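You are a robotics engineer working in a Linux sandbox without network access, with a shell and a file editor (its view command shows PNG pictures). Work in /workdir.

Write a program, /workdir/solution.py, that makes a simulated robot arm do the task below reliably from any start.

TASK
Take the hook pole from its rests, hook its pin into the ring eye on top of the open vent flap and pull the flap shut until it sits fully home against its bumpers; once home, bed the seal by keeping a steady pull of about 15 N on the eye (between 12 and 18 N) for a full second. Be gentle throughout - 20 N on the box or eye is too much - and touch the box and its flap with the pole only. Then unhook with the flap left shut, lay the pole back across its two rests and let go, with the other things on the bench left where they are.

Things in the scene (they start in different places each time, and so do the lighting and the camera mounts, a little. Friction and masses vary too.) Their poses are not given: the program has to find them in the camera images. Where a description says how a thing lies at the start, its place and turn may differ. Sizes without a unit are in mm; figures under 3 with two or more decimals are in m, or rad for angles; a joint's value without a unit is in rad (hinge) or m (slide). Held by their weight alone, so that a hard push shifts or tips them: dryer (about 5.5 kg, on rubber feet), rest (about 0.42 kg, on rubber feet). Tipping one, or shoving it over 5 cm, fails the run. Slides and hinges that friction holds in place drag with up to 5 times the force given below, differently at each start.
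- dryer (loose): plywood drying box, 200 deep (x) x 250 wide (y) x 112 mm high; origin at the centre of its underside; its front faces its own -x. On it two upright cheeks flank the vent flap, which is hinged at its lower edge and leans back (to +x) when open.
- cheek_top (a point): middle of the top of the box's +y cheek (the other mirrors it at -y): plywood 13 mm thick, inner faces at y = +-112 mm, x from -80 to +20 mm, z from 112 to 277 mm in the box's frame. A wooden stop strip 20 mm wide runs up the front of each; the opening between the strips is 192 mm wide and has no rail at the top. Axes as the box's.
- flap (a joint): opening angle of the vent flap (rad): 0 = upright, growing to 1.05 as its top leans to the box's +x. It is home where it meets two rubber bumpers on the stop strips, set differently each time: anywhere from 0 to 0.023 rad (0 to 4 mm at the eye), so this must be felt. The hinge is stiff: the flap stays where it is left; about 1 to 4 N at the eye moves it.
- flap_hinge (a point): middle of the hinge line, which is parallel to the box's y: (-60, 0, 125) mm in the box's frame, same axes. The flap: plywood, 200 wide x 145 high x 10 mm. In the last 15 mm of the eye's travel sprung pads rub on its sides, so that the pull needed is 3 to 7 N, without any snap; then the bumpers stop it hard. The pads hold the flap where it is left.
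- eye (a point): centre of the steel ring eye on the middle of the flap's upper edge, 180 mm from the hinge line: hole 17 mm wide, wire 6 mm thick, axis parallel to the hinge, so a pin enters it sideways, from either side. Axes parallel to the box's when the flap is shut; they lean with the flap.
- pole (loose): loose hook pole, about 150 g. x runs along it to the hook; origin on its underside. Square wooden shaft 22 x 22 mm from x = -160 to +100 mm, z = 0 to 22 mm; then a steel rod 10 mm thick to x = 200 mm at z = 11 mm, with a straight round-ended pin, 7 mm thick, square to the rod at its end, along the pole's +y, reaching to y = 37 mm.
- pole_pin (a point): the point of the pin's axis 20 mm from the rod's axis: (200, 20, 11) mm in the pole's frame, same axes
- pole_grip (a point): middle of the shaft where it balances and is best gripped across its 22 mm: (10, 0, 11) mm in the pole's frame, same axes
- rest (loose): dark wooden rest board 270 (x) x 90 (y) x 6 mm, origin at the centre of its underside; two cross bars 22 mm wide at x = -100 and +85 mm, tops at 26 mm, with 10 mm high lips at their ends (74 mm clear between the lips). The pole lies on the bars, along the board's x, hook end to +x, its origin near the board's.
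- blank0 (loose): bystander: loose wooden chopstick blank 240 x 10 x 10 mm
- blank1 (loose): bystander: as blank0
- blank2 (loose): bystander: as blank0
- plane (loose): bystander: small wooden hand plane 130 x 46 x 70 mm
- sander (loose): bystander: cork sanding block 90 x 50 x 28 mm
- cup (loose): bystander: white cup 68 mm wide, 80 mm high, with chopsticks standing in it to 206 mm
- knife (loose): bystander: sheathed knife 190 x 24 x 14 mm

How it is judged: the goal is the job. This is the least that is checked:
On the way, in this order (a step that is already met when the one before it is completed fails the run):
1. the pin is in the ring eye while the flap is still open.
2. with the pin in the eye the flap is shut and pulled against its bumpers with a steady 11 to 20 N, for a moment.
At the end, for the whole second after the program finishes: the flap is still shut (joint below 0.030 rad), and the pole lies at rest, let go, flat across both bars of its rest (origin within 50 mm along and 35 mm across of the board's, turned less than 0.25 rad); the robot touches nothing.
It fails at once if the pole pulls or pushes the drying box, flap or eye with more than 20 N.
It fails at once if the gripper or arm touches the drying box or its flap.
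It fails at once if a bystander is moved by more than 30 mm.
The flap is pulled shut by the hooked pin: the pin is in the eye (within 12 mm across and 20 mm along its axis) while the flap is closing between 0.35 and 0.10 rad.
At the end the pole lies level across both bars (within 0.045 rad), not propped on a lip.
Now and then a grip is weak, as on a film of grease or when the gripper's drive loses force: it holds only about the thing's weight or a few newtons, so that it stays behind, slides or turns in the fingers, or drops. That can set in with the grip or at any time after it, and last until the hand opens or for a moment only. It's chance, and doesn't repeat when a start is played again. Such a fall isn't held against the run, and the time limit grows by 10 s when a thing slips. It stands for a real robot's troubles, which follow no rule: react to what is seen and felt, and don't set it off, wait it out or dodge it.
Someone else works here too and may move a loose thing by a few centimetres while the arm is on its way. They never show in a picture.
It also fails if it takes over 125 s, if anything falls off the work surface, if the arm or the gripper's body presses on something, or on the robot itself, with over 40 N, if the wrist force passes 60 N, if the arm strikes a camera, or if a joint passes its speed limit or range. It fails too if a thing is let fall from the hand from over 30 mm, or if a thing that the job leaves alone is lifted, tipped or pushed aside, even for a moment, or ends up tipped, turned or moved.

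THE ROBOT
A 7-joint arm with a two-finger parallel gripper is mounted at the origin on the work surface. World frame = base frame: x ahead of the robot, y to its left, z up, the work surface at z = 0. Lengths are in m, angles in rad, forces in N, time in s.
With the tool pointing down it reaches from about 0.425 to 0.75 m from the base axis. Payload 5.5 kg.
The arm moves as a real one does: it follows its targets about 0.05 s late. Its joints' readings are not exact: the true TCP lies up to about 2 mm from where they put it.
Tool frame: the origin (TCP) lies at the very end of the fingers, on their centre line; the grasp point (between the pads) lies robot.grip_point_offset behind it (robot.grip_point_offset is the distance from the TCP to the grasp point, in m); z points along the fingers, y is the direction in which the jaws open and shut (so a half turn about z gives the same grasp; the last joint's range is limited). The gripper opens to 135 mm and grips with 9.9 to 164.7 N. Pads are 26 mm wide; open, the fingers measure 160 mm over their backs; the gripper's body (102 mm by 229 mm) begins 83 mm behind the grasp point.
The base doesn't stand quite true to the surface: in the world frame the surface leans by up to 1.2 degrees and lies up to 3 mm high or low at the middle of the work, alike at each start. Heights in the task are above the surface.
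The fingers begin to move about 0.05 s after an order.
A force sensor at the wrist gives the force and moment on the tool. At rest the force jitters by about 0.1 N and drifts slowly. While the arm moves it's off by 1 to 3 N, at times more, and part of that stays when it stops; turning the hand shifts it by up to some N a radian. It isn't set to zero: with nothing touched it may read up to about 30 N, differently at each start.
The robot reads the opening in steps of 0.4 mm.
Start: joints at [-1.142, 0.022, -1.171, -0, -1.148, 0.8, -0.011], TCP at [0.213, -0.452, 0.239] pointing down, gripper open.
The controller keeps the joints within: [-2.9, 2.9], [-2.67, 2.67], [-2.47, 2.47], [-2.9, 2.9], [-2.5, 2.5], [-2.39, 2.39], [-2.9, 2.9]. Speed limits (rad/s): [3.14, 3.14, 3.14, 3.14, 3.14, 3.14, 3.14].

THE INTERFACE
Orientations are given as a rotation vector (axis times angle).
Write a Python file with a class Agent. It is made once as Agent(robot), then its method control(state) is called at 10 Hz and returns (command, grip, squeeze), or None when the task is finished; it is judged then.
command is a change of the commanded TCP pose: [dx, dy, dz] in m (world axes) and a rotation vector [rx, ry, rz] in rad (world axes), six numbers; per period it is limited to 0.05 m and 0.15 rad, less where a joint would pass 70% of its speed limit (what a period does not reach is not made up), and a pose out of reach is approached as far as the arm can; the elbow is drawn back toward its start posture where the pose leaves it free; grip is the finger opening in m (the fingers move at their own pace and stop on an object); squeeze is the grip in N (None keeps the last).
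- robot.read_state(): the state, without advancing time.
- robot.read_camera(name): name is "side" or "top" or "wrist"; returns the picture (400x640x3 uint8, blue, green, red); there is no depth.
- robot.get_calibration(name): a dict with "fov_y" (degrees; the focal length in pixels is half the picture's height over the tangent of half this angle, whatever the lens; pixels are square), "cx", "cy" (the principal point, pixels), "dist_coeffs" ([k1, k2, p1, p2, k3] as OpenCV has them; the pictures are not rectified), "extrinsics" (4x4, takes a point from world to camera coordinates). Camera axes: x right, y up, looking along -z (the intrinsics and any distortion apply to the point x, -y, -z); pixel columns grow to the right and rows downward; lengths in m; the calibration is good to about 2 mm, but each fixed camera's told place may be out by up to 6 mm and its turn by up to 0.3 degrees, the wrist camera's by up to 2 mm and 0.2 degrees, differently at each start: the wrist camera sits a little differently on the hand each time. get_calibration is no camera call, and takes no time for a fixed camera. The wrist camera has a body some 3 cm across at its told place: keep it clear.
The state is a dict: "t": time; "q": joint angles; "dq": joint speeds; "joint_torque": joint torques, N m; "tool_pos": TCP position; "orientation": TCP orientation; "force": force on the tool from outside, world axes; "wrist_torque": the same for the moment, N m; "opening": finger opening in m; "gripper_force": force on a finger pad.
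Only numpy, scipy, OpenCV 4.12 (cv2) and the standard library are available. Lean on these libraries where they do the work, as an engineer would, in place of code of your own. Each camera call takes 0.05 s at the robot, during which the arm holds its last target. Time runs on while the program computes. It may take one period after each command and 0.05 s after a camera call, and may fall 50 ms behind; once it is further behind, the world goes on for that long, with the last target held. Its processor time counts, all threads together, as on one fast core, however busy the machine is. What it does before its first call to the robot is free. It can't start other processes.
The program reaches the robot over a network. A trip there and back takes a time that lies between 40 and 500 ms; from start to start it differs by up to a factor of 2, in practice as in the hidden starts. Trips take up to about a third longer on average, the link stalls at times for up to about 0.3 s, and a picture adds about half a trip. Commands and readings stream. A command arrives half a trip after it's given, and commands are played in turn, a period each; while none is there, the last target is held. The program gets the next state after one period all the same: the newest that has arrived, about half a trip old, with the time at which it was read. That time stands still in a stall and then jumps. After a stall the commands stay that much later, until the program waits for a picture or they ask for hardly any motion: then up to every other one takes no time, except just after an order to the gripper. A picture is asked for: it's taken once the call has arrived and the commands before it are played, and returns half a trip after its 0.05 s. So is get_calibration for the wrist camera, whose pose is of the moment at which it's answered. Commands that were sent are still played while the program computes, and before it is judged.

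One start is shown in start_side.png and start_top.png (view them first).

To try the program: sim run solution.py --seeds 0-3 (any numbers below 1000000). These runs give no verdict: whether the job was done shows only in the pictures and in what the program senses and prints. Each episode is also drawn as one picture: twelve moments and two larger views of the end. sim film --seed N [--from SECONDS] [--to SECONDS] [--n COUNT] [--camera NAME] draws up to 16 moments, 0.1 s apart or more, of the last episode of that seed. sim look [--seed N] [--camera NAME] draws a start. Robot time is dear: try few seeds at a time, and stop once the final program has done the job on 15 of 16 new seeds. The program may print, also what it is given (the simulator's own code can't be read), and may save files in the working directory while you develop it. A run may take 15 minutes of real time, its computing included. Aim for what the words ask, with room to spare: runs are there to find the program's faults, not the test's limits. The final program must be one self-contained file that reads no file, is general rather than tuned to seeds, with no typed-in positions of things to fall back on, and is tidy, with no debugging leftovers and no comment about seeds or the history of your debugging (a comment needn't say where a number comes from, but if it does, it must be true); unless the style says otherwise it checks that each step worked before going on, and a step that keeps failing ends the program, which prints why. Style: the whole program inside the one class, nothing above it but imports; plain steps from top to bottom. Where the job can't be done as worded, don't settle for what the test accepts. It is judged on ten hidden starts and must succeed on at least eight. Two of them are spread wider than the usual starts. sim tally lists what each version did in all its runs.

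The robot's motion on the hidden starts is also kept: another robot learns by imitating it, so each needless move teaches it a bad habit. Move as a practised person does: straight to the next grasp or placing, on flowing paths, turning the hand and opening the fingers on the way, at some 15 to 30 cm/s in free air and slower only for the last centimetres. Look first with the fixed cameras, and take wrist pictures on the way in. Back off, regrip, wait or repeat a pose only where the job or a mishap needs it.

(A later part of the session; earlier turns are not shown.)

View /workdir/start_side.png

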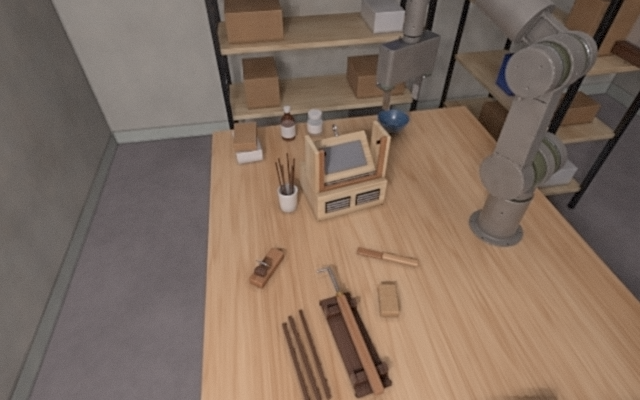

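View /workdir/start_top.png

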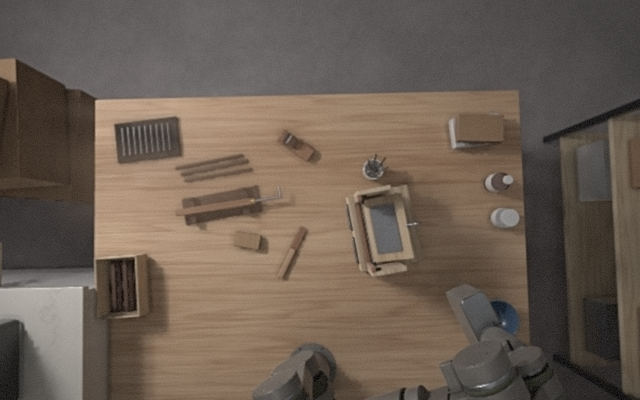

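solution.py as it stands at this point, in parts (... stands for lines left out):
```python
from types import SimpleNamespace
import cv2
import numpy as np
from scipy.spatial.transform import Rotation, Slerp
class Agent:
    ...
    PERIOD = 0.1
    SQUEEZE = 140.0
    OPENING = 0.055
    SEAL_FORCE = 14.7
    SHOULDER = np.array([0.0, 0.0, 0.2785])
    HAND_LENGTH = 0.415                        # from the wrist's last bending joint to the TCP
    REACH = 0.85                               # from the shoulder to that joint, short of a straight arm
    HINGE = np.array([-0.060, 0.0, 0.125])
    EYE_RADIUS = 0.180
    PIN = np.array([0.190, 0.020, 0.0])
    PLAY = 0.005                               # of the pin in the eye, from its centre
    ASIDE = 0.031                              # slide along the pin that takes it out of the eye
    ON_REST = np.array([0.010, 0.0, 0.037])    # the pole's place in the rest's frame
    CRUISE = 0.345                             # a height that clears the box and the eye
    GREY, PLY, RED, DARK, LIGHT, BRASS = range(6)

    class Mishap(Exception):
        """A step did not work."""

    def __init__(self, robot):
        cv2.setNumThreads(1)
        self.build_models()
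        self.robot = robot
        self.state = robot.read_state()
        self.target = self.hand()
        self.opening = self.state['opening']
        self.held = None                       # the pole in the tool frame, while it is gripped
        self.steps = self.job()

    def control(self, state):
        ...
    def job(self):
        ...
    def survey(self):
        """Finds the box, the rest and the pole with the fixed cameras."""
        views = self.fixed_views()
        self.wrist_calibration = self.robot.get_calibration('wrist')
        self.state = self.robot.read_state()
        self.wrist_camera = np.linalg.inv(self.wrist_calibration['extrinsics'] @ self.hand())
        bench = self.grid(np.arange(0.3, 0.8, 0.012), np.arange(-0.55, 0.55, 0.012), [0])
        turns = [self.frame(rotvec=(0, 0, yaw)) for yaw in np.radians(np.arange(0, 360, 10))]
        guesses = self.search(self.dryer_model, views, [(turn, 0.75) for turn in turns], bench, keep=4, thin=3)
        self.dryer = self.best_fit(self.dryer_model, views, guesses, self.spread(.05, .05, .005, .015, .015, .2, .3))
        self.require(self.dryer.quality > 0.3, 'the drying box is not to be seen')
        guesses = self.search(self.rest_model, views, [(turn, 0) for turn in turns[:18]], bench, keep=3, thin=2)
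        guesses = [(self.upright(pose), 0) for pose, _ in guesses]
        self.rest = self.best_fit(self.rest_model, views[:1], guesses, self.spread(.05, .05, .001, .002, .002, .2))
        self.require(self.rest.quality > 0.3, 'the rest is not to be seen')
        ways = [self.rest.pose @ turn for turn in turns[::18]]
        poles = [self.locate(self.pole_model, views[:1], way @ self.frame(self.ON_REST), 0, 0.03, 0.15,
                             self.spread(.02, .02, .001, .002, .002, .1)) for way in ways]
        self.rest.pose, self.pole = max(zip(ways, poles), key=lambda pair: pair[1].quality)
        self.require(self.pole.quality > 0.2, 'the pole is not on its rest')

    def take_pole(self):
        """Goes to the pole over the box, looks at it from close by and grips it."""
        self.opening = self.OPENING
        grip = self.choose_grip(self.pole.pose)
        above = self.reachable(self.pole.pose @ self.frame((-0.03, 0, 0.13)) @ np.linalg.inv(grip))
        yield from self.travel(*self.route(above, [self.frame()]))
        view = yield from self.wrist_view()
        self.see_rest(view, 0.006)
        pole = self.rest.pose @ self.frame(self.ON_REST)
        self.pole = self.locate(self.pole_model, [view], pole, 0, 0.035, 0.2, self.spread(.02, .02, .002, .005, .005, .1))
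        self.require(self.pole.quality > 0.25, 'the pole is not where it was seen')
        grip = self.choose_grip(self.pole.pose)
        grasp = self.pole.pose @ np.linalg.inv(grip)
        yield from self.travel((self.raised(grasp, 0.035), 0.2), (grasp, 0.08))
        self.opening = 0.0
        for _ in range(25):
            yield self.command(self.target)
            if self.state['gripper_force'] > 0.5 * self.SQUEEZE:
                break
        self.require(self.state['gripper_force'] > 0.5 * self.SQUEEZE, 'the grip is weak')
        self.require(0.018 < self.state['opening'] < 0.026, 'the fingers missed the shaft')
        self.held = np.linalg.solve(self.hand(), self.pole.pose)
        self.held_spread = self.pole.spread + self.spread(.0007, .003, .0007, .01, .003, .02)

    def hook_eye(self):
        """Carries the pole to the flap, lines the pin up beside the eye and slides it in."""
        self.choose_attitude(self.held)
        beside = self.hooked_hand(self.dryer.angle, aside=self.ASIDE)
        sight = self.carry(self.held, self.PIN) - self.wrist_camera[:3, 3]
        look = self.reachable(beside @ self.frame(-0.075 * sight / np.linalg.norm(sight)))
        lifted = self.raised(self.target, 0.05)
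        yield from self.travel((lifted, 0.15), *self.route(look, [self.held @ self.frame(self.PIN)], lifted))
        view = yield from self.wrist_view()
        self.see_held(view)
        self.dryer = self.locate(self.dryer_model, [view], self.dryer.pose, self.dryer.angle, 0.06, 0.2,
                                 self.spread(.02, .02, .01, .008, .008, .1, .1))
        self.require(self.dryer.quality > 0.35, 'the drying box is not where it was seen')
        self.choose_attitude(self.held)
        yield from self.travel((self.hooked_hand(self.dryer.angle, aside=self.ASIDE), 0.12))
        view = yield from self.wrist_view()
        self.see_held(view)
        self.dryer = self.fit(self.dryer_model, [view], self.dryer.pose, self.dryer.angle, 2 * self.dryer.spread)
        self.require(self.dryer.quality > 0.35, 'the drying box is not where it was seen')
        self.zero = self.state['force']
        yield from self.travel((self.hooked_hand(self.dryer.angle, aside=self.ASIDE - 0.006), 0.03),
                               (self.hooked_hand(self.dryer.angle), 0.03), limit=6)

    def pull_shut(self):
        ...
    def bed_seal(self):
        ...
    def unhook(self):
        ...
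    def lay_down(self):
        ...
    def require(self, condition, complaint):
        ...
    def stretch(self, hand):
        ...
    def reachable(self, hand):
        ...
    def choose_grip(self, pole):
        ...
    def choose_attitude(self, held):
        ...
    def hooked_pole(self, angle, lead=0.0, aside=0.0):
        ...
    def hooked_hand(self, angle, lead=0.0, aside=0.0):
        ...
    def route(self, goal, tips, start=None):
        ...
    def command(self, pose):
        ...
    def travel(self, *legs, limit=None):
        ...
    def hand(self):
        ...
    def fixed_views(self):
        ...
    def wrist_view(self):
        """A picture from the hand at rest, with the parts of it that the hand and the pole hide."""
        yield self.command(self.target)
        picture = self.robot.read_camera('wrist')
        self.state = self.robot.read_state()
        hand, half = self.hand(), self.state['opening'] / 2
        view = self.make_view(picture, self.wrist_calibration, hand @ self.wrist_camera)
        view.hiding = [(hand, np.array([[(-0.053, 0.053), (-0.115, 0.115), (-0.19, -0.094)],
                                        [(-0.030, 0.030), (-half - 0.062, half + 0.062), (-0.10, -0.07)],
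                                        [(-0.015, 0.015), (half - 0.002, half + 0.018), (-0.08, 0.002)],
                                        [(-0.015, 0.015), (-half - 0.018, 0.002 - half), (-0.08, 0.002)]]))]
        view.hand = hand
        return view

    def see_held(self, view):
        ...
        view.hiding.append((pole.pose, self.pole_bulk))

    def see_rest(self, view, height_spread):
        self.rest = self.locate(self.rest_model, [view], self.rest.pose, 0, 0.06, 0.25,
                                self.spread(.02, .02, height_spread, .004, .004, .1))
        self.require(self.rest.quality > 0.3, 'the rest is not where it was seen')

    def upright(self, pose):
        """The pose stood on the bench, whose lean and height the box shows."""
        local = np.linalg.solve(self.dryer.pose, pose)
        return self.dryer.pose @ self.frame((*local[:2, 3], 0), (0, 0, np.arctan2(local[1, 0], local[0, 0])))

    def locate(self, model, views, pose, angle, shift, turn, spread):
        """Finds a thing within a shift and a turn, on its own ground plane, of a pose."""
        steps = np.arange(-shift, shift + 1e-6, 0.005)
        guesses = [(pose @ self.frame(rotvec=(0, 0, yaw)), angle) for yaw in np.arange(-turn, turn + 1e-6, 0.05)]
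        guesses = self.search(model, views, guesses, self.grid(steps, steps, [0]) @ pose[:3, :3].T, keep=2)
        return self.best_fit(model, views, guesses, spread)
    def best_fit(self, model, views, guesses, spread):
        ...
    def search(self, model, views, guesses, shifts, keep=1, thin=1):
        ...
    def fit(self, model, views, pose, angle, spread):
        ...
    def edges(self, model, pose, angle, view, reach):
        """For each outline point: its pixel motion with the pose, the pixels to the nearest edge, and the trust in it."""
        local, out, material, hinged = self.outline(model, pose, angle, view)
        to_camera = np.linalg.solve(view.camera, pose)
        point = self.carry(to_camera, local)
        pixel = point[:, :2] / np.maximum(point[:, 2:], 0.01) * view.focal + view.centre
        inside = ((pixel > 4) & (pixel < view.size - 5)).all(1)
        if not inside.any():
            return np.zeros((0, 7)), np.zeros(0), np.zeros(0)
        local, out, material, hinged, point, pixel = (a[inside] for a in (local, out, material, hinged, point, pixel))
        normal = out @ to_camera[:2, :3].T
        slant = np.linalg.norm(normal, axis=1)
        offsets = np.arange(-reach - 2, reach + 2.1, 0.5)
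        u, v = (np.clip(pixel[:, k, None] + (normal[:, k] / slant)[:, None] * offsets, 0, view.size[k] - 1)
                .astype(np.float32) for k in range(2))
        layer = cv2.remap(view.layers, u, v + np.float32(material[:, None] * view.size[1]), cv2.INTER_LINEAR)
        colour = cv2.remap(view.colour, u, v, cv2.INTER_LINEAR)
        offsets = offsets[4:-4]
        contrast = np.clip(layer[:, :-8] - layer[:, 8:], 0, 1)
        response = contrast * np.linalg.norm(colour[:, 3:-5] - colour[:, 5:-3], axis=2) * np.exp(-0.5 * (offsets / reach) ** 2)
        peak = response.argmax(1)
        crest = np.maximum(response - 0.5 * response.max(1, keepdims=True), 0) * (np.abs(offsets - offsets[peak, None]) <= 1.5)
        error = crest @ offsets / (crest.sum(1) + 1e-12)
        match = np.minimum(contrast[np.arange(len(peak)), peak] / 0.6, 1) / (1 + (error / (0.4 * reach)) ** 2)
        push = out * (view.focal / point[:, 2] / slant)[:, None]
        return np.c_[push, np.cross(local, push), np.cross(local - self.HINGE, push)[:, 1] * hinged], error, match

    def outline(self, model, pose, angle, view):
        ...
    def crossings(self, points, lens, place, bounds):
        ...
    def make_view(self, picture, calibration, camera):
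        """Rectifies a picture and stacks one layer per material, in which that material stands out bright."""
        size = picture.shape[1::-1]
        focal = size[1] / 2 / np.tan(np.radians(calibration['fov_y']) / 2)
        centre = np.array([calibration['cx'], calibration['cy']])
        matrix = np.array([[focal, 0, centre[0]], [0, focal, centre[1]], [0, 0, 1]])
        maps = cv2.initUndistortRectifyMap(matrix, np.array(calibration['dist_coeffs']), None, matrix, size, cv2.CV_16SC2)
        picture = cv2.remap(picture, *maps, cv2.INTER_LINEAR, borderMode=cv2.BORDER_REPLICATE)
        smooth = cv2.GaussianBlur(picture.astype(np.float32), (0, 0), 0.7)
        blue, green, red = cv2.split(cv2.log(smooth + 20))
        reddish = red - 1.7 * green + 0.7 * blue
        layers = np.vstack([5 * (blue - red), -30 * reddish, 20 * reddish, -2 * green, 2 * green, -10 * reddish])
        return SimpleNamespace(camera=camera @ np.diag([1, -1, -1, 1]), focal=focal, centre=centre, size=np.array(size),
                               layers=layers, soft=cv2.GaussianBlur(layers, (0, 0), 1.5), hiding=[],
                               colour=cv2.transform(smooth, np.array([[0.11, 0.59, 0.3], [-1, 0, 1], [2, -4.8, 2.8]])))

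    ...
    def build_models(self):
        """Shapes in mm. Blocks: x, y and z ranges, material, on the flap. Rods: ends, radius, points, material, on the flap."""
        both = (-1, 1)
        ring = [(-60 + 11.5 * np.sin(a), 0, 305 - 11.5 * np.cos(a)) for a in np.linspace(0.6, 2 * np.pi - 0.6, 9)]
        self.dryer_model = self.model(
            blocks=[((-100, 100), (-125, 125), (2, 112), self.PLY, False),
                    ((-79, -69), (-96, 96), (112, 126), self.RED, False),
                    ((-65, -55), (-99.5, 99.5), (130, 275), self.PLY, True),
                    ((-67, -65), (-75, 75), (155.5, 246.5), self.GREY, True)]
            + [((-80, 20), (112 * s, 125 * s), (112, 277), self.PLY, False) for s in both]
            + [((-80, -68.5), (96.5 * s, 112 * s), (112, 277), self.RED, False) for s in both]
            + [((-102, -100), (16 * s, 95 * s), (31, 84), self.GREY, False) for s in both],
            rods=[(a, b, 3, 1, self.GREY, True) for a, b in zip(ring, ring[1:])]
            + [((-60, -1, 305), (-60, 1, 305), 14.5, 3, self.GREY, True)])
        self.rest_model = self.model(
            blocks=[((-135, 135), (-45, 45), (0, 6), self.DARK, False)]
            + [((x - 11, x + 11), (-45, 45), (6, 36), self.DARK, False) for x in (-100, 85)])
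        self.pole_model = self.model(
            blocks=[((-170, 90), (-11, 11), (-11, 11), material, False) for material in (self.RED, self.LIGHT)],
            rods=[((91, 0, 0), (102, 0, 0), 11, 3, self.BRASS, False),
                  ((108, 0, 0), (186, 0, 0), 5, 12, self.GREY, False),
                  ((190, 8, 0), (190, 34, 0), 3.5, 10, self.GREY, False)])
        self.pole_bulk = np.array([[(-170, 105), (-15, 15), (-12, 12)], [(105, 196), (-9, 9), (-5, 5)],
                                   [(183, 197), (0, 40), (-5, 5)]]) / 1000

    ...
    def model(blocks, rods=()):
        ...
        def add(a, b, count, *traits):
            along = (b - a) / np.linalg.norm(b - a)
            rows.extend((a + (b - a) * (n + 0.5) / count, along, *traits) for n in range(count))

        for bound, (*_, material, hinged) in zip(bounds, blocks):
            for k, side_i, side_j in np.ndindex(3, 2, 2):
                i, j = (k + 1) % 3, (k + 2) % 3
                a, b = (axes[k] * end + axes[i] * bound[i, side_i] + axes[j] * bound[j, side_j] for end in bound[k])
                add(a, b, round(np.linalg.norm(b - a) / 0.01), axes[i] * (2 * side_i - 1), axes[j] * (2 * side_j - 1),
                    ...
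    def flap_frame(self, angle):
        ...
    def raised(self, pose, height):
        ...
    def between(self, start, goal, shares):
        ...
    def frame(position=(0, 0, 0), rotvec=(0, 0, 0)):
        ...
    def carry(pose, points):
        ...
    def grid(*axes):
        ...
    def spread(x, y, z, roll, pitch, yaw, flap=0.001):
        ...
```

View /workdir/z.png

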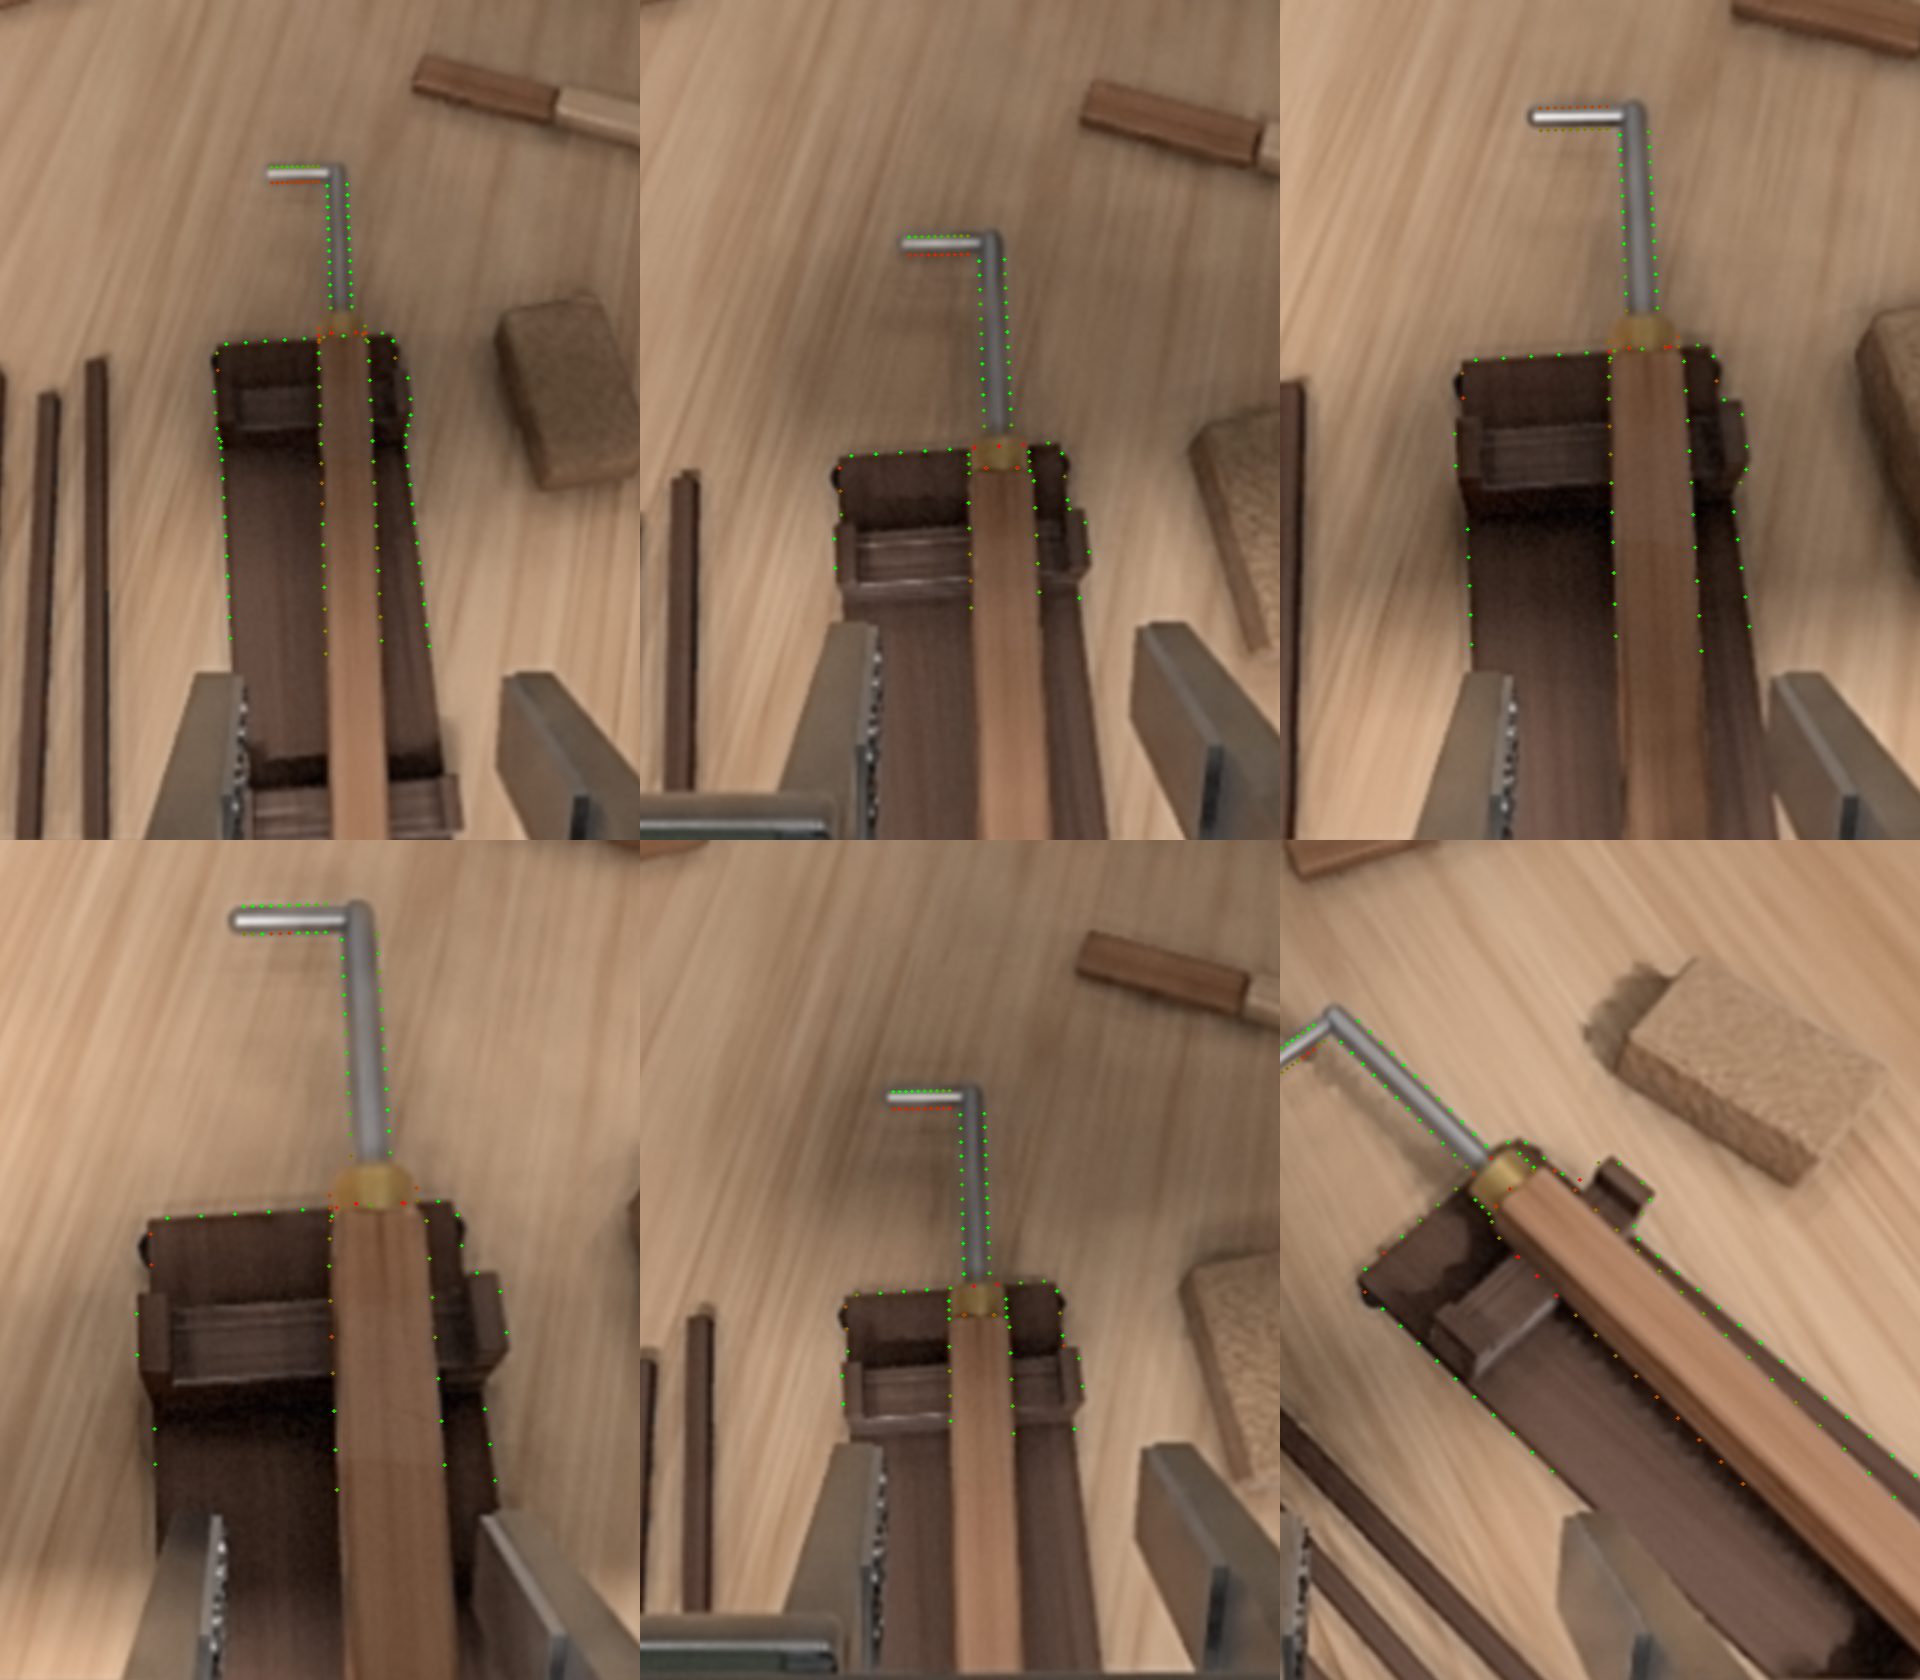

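```bash
cd /workdir; python3 - <<'E'
s=open('solution.py').read()
s=s.replace("""[(-0.053, 0.053), (-0.115, 0.115), (-0.19, -0.094)],
                                        [(-0.030, 0.030), (-half - 0.062, half + 0.062), (-0.10, -0.07)],""","[(-0.031, 0.031), (-0.14, 0.14), (-0.19, -0.094)],")
s=s.replace("GREY, PLY, RED, DARK, LIGHT, BRASS = range(6)","GREY, PLY, RED, DARK, LIGHT, STEEL = range(6)")
s=s.replace("rods=[((91, 0, 0), (102, 0, 0), 11, 3, self.BRASS, False),\n                  (","rods=[(")
s=s.replace("12, self.GREY","12, self.STEEL").replace("10, self.GREY","10, self.STEEL").replace("3, 1, self.GREY","3, 1, self.STEEL").replace("14.5, 3, self.GREY","14.5, 3, self.STEEL")
s=s.replace("""reddish = red - 1.7 * green + 0.7 * blue
        layers = np.vstack([5 * (blue - red), -30 * reddish, 20 * reddish, -2 * green, 2 * green, -10 * reddish])""","""reddish, grey = red - 1.7 * green + 0.7 * blue, 5 * (blue - red)
        layers = np.vstack([grey, -30 * reddish, 20 * reddish, -2 * green, 2 * green, grey])""")
s=s.replace("        offsets = offsets[4:-4]\n","        colour[material == self.STEEL, :, 0] = 0    # glints would pass for edges\n        offsets = offsets[4:-4]\n")
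s=s.replace("round(np.linalg.norm(b - a) / 0.01)","round((np.linalg.norm(b - a) + 0.006) / 0.01)")
s=s.replace("""    def upright(self, pose):
        \"\"\"The pose stood on the bench, whose lean and height the box shows.\"\"\"
        local = np.linalg.solve(self.dryer.pose, pose)
        return self.dryer.pose @ self.frame((*local[:2, 3], 0), (0, 0, np.arctan2(local[1, 0], local[0, 0])))

""","")
s=s.replace("        guesses = [(self.upright(pose), 0) for pose, _ in guesses]\n","")
s=s.replace("np.arange(-0.55, 0.55, 0.012), [0])","np.arange(-0.55, 0.55, 0.012), [0]) @ self.bench[:3, :3].T")
s=s.replace("[(turn, 0.75) for turn","[(self.bench @ turn, 0.75) for turn").replace("[(turn, 0) for turn","[(self.bench @ turn, 0) for turn")
s=s.replace("self.spread(.05, .05, .005, .015, .015, .2, .3)","self.spread(.05, .05, .001, .002, .002, .2, .3)")
s=s.replace("self.spread(.02, .02, .01, .008, .008, .1, .1)","self.spread(.02, .02, .004, .006, .006, .1, .1)")
s=s.replace("        self.build_models()\n","        self.build_models()\n        self.bench = self.frame((0, 0, 0.0068), (0.0142, 0.0135, 0))    # the surface, as it leans against the base\n")
open('solution.py','w').write(s)
E
cat > wrap.txt <<'E'

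import pickle, time as _time, os as _os
_Base = Agent
def _show(f): return f'{(f.pose[:3,3]*1e3).round(1)} {Rotation.from_matrix(f.pose[:3,:3]).as_euler("xyz",degrees=True).round(2)} a={f.angle:.3f} q={f.quality:.2f}'
class _Rec:
    def __init__(s, r): s.r=r; s.grip_point_offset=r.grip_point_offset; s.pics=[]; s.cal={}
    def read_state(s): return s.r.read_state()
    def get_calibration(s,n): s.cal[n]=s.r.get_calibration(n); return s.cal[n]
    def read_camera(s,n):
        im=s.r.read_camera(n); s.pics.append((n,im,s.r.read_state())); return im
class Agent(_Base):
    def __init__(s, robot):
        np.set_printoptions(suppress=True, linewidth=200)
        s.log=[]; s.fits=[]; s.depth=0; s.phase=''
        super().__init__(_Rec(robot))
    def _note(s, fn, model, *a, **k):
        s.depth+=1
        try: f=fn(model,*a,**k)
        finally: s.depth-=1
        if s.depth==0:
            name=[n for n in('dryer','rest','pole') if getattr(s,n+'_model') is model]
            name=name[0] if name else '?'
            extra=''
            if name=='pole' and s.held is not None:
                d=np.linalg.solve(s.hand()@s.held,f.pose); extra=f' dpin={((s.carry(d,s.PIN)-s.PIN)*1e3).round(1)} dgrip={(d[:3,3]*1e3).round(1)}'
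            if name=='dryer': extra=f' eye={(s.carry(f.pose@s.flap_frame(f.angle),s.HINGE+(0,0,.18))*1e3).round(1)}'
            s.fits.append((len(s.robot.pics)-1,name,f.pose.copy(),f.angle,f.quality,s.phase))
            if VERBOSE: print(f"  {s.state['t']:.1f} {name} {_show(f)}{extra}")
        return f
    def fit(s,*a,**k): return s._note(super().fit,*a,**k)
    def best_fit(s,*a,**k): return s._note(super().best_fit,*a,**k)
    def control(s, state):
        out=super().control(state)
        g=s.steps; names=[]
        while g is not None and getattr(g,'gi_frame',None) is not None: names.append(g.__name__); g=g.gi_yieldfrom
        ph='/'.join(n for n in names[1:] if n not in('travel','wrist_view','tick','settle'))
        if ph!=s.phase:
            s.phase=ph
            if VERBOSE: print(f"{state['t']:.1f} {ph}")
        s.log.append((state,s.target.copy(),s.phase,s.opening,getattr(s,'zero',None)))
        if out is None:
            k=len(_os.listdir('/workdir/logs'))
            pickle.dump(dict(log=s.log,pics=s.robot.pics,cal=s.robot.cal,fits=s.fits,wc=s.wrist_camera,dryer=s.dryer.pose),open(f'/workdir/logs/{k}.pkl','wb')); print('log',k,'roll',round(np.degrees(getattr(s,'roll',0))))
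        return out
E
mkdir -p logs; cat > mk.sh <<'E'
#!/bin/bash
# mk.sh verbose [extra]
cd /workdir; (cat solution.py; echo "VERBOSE=$1"; cat wrap.txt; [ -n "$2" ] && cat $2) > dev.py; true
E
chmod +x mk.sh; OMP_NUM_THREADS=1 python3 off.py; ./mk.sh 1; sim run dev.py --seeds 0
```

```text
0 0.61 [ 466.38 -230.74   -2.51] [ -0.96   0.7  -96.17] a=0.831 q=0.64 | [458.67 330.41   5.36] [ -0.49   1.01 -72.65] a=0.000 q=0.78 | [ 15.94 -10.    36.98] 0.44
1 0.54 [ 617.64 -116.      0.13] [ -0.23   1.17 -56.95] a=0.637 q=0.52 | [533.69 344.77   4.51] [  -1.      0.52 -108.83] a=0.000 q=0.79 | [16.24  2.02 36.99] 0.45
2 0.54 [ 418.55 -161.37   -4.05] [  -0.95    0.54 -104.52] a=0.779 q=0.61 | [498.08 177.61   2.64] [ -0.67   0.9  -83.5 ] a=0.000 q=0.79 | [11.09 -6.3  36.99] 0.42
3 0.54 [ 549.48 -125.86   -4.43] [  -1.07    0.25 -120.17] a=0.757 q=0.64 | [465.   363.23   5.72] [ -0.75   0.83 -88.65] a=0.000 q=0.80 | [18.48  0.05 36.97] 0.42
4 0.54 [ 483.48 -214.36   -2.46] [  -0.97    0.57 -104.53] a=0.563 q=0.58 | [600.34 151.28   0.91] [  -0.96    0.58 -105.42] a=0.000 q=0.77 | [ 4.99 -0.13 36.98] 0.4
5 0.54 [ 556.11 -234.69   -4.18] [ -0.86   0.72 -96.67] a=0.547 q=0.44 | [503.91 181.13   2.58] [ -0.45   1.03 -70.2 ] a=0.000 q=0.78 | [14.24 -2.96 36.99] 0.41
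6 0.54 [ 446.52 -178.22   -2.37] [  -1.03    0.45 -112.81] a=0.642 q=0.45 | [559.38 268.81   3.11] [ -0.79   0.8  -91.07] a=0.000 q=0.79 | [ 3.02 -5.09 36.97] 0.4
7 0.51 [ 470.51 -165.6     1.52] [ -0.67   0.94 -82.88] a=0.821 q=0.58 | [566.54 221.92   2.33] [ -0.79   0.8  -91.1 ] a=0.000 q=0.81 | [ 1.13 -5.91 36.98] 0.43
8 0.5 [ 487.69 -217.13   -4.19] [  -0.9     0.6  -100.76] a=0.924 q=0.53 | [507.55 142.65   2.06] [  -0.96    0.59 -105.11] a=0.000 q=0.67 | [-7.38  5.37 36.98] 0.4
9 0.51 [ 509.28 -142.2    -4.71] [ -0.88   0.66 -97.08] a=0.820 q=0.68 | [503.94 240.98   3.43] [ -0.81   0.77 -92.87] a=0.000 q=0.83 | [ 7.2  -8.48 36.98] 0.41
4 [451.69 328.73   6.4 ] [ -0.49   1.02 -71.93] a=0.000 q=0.79 [448.28 305.6   42.96] [ -0.6    0.91 -75.12] a=0.000 q=0.51 [1.89 0.31 1.89 4.93 4.75 2.79 1.  ] 0.028923749923706055
5 [450.75 329.46   6.98] [ -0.48   1.01 -72.07] a=0.000 q=0.64 [447.61 307.16  44.05] [ -0.56   0.9  -75.42] a=0.000 q=0.55 [1.35 0.52 1.79 4.95 4.68 4.35 1.  ] 0.026465654373168945
6 [451.47 329.64   6.87] [ -0.47   1.02 -71.69] a=0.000 q=0.66 [448.4  307.38  44.13] [ -0.55   0.85 -75.3 ] a=0.000 q=0.49 [1.63 0.36 1.67 4.91 4.42 3.13 1.  ] 0.02860236167907715
7 [450.92 329.09   7.02] [ -0.49   1.02 -71.94] a=0.000 q=0.59 [447.64 307.28  44.65] [ -0.57   0.77 -75.36] a=0.000 q=0.46 [1.47 0.38 1.51 4.9  4.31 3.06 1.  ] 0.028290987014770508
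21 [450.84 329.19   7.28] [ -0.48   1.01 -71.93] a=0.000 q=0.64 [454.24 310.8   44.41] [ -0.56   0.89 -75.14] a=0.000 q=0.58 [1.33 0.54 1.84 4.95 4.76 4.66 1.  ] 0.028500795364379883
22 [451.74 329.38   6.91] [ -0.48   1.03 -72.17] a=0.000 q=0.70 [455.37 311.74  44.36] [ -0.54   0.86 -75.48] a=0.000 q=0.41 [1.02 0.9  1.58 4.97 4.56 3.66 1.  ] 0.03213381767272949
seed 0: stopped at 53.72 s: the force at the wrist passed 60 N (53.72 s, 0.72 s of it while the program computed)
  peaks (forces smoothed over 0.04 s; joint_speed as a share of its limit): {'wrist_N': 63.59, 'joint_speed': 0.35}
  printed:
      0.8 dryer [ 466.3 -230.7   -2.5] [ -0.97   0.7  -96.22] a=0.831 q=0.64 eye=[ 462.2 -306.6  242.9]
      0.8 rest [458.7 330.4   5.4] [  0.49  -1.01 107.31] a=0.000 q=0.78
      0.8 pole [436.8 381.8  43.4] [  0.55  -0.98 104.02] a=0.000 q=0.34
      0.8 pole [454.4 311.1  42.1] [ -0.55   0.98 -76.14] a=0.000 q=0.43
    0.0 take_pole
      5.8 rest [451.1 329.3   7. ] [ -0.48   1.01 -72.  ] a=0.000 q=0.71
      5.8 pole [447.9 306.6  43.7] [ -0.58   0.91 -75.2 ] a=0.000 q=0.53
    7.6 hook_eye
      11.2 pole [ 434.9 -102.3  393.5] [ -1.01  24.53 -96.71] a=0.000 q=0.07 dpin=[-0.  -0.9  0.1] dgrip=[-0.  -0.8  0.1]
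      11.2 dryer [ 469.1 -229.8   -3.8] [ -0.86   0.93 -95.45] a=0.822 q=0.69 eye=[ 465.6 -305.7  242.5]
      12.7 pole [ 430.6 -129.   322.7] [ -0.76  24.57 -95.43] a=0.000 q=0.04 dpin=[-0.2 -0.9  0. ] dgrip=[-0.1 -2.1  0. ]
      12.7 dryer [ 468.1 -230.3   -2.9] [ -0.95   0.91 -95.49] a=0.819 q=0.63 eye=[ 465.  -305.7  243.8]
    14.1 pull_shut
      16.7 pole [478.3   9.  312.9] [ -0.89   2.61 -95.43] a=0.000 q=0.05 dpin=[-0.2  2.2  0.8] dgrip=[-0.2  2.   0.5]
      16.7 dryer [ 468.4 -231.2   -0.9] [ -0.94   0.81 -95.57] a=0.050 q=0.45 eye=[ 477.9 -185.3  304.5]
    16.3 bed_seal
    10.3 [ 0.1 -0.1  0.4] [-54.49   0.49 305.15]
    9.8 [ 0.7 -0.2 -0.2] [-55.13   0.63 305.56]
    9.3 [0.1 0.1 0.3] [-55.11  -0.16 305.62]
    8.8 [0.2 0.3 0.4] [-55.88  -0.16 305.63]
    8.3 [-0.  -0.2  0.3] [-56.32   0.42 305.48]
    7.8 [-0.2  0.3  0.4] [-56.9   -0.15 305.34]
    7.3 [-0.4  0.4  0.6] [-57.25   0.57 305.6 ]
    6.8 [-0.1  0.4  0.2] [-57.81  -0.22 305.41]
    6.3 [-0.1  0.2  0.4] [-58.75   0.38 305.01]
    5.8 [-0.1  0.2 -0.1] [-58.78   0.6  305.42]
    5.3 [-0.2 -0.1  0.2] [-59.33  -0.2  305.24]
    4.8 [0.3 0.  0.1] [-60.04  -0.19 304.9 ]
    4.3 [ 0.2 -0.   0.4] [-60.51   0.56 305.01]
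    3.8 [ 0.2 -0.   0.6] [-60.73   0.13 305.67]
    3.3 [ 0.1  0.1 -0. ] [-61.41   0.13 305.33]
    2.8 [-0.4  0.1  0.2] [-62.23  -0.03 304.99]
    2.3 [-0.  -0.1  0.1] [-62.45   0.14 305.18]
    1.8 [ 0.1 -0.1  0.3] [-62.75   0.43 305.59]
    1.3 [ 0.  -0.   0.5] [-63.27  -0.49 305.4 ]
    0.8 [ 0.  -0.1  0.5] [-64.24   0.05 304.91]
    0.3 [0.2 0.2 0.2] [-64.43   0.25 305.21]
    -0.2 [-0.  -0.1  0.3] [-64.8    0.46 305.37]
    -0.7 [-0.2  0.   0.3] [-65.53   0.12 305.17]
    -1.2 [-0.2 -0.1  0.5] [-65.52   0.12 305.17]
    -1.7 [0.1 0.1 0.4] [-66.44  -0.32 305.18]
    -2.2 [ 0.1 -0.1  0.2] [-66.73   0.47 305.49]
    -2.7 [0.3 0.1 0.3] [-67.44   0.51 305.17]
    -3.2 [0.3 0.3 0.4] [-68.01  -0.26 305.03]
    -3.7 [0.1 0.3 0.5] [-68.25  -0.09 305.25]
    -4.2 [0.1 0.  0.3] [-69.02  -0.02 304.86]
    -4.7 [ 0.  -0.1  0.8] [-69.22   0.21 305.32]
    -5.2 [0.4 0.  0.4] [-69.9   -0.05 305.02]
    -5.7 [0.1 0.1 0.6] [-70.8    0.44 304.62]
    -6.2 [-0.1  0.   0.1] [-70.82  -0.24 305.11]
    -6.7 [0.2 0.1 0.5] [-71.28  -0.09 305.09]
    -7.2 [-0.2  0.1  0.6] [-71.97   0.5  304.94]
    -7.7 [-0.3 -0.   0.3] [-72.6    0.61 304.71]
    -8.2 [ 0.3 -0.   0.4] [-72.76  -0.11 305.01]
    -8.7 [ 0.2 -0.   0.8] [-73.45  -0.09 304.67]
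    -9.2 [ 0.1 -0.   0.6] [-73.82   0.7  304.97]
    -9.7 [0.1 0.  0.4] [-74.23  -0.22 304.85]
    -10.2 [0.2 0.1 0.4] [-75.08  -0.07 304.55]
    -10.7 [ 0.4 -0.1  0.4] [-75.18   0.09 304.83]
    -11.2 [0.1 0.2 0.4] [-76.12   0.62 304.29]
    -11.7 [-0.2 -0.   0.5] [-76.2    0.03 304.83]
    -12.2 [-0.3 -0.   0.4] [-77.11   0.48 304.3 ]
    -12.7 [-0.3  0.   0.2] [-77.01  -0.13 304.95]
    -13.2 [-0.5  0.1  0.3] [-77.76  -0.08 304.55]
    -13.7 [-0.4  0.   0.2] [-78.68   0.46 304.01]
    -14.2 [-0.3 -0.   0.1] [-78.96   0.76 304.39]
    -14.7 [-0.1  0.1  0. ] [-79.38  -0.21 304.24]
    -15.2 [-0.1  0.1  0.3] [-79.59  -0.05 304.4 ]
    -15.7 [0.1 0.1 0.4] [-80.53   0.53 304.01]
    -16.2 [ 0.  -0.2  0.5] [-81.    -0.22 303.8 ]
    -16.7 [ 0.1 -0.   0.4] [-81.33   0.07 304.12]
    -17.2 [ 0.3 -0.1  0.4] [-82.21   0.64 303.62]
    -17.7 [ 0.3 -0.   0.1] [-82.17  -0.11 304.07]
    -18.2 [ 0.2 -0.   0.1] [-82.93   0.01 303.79]
    -18.7 [ 0.3 -0.   0.3] [-83.04   0.19 304.05]
    -19.2 [ 0.2 -0.1  0.6] [-83.79   0.15 303.8 ]
    [0.3 0.  0.3]
    [0.3 0.  0.4]
    [0.4 0.  0.4]
    [0.2 0.1 0.4]
    [0.3 0.1 0.5]
    [0.3 0.1 0.4]
    [0.3 0.  0.3]
    [0.4 0.  0.4]
    [0.3 0.1 0.3]
    [0.3 0.1 0.4]
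    [0.3 0.  0.5]
    [0.4 0.1 0.4]
    [0.3 0.  0.3]
    [0.4 0.2 0.5]
    [ 0.4 -0.   0.4]
    48.2 unhook
      50.2 pole [447.7  36.9 294.4] [ -1.21  -1.87 -95.93] a=0.000 q=0.14 dpin=[-0.6 -1.9 -4.9] dgrip=[-0.7 -0.5 -3.7]
      50.2 dryer [ 468.6 -231.8   -1. ] [ -0.94   0.68 -95.61] a=-0.017 q=0.51 eye=[ 479.4 -173.2  304.6]
    49.9 lay_down
      52.8 pole [454.8 319.  144.4] [ -0.45   1.09 -72.44] a=0.000 q=0.07 dpin=[ 0.2 -1.8  0.1] dgrip=[ 0.  -0.3  0.1]
      52.8 rest [451.  329.5   7. ] [ -0.49   1.   -72.05] a=0.000 q=0.67
seed 0 drawn, picture: /workdir/pics/film_12_0.png
1 run
```

View /workdir/pics/film_12_0.png

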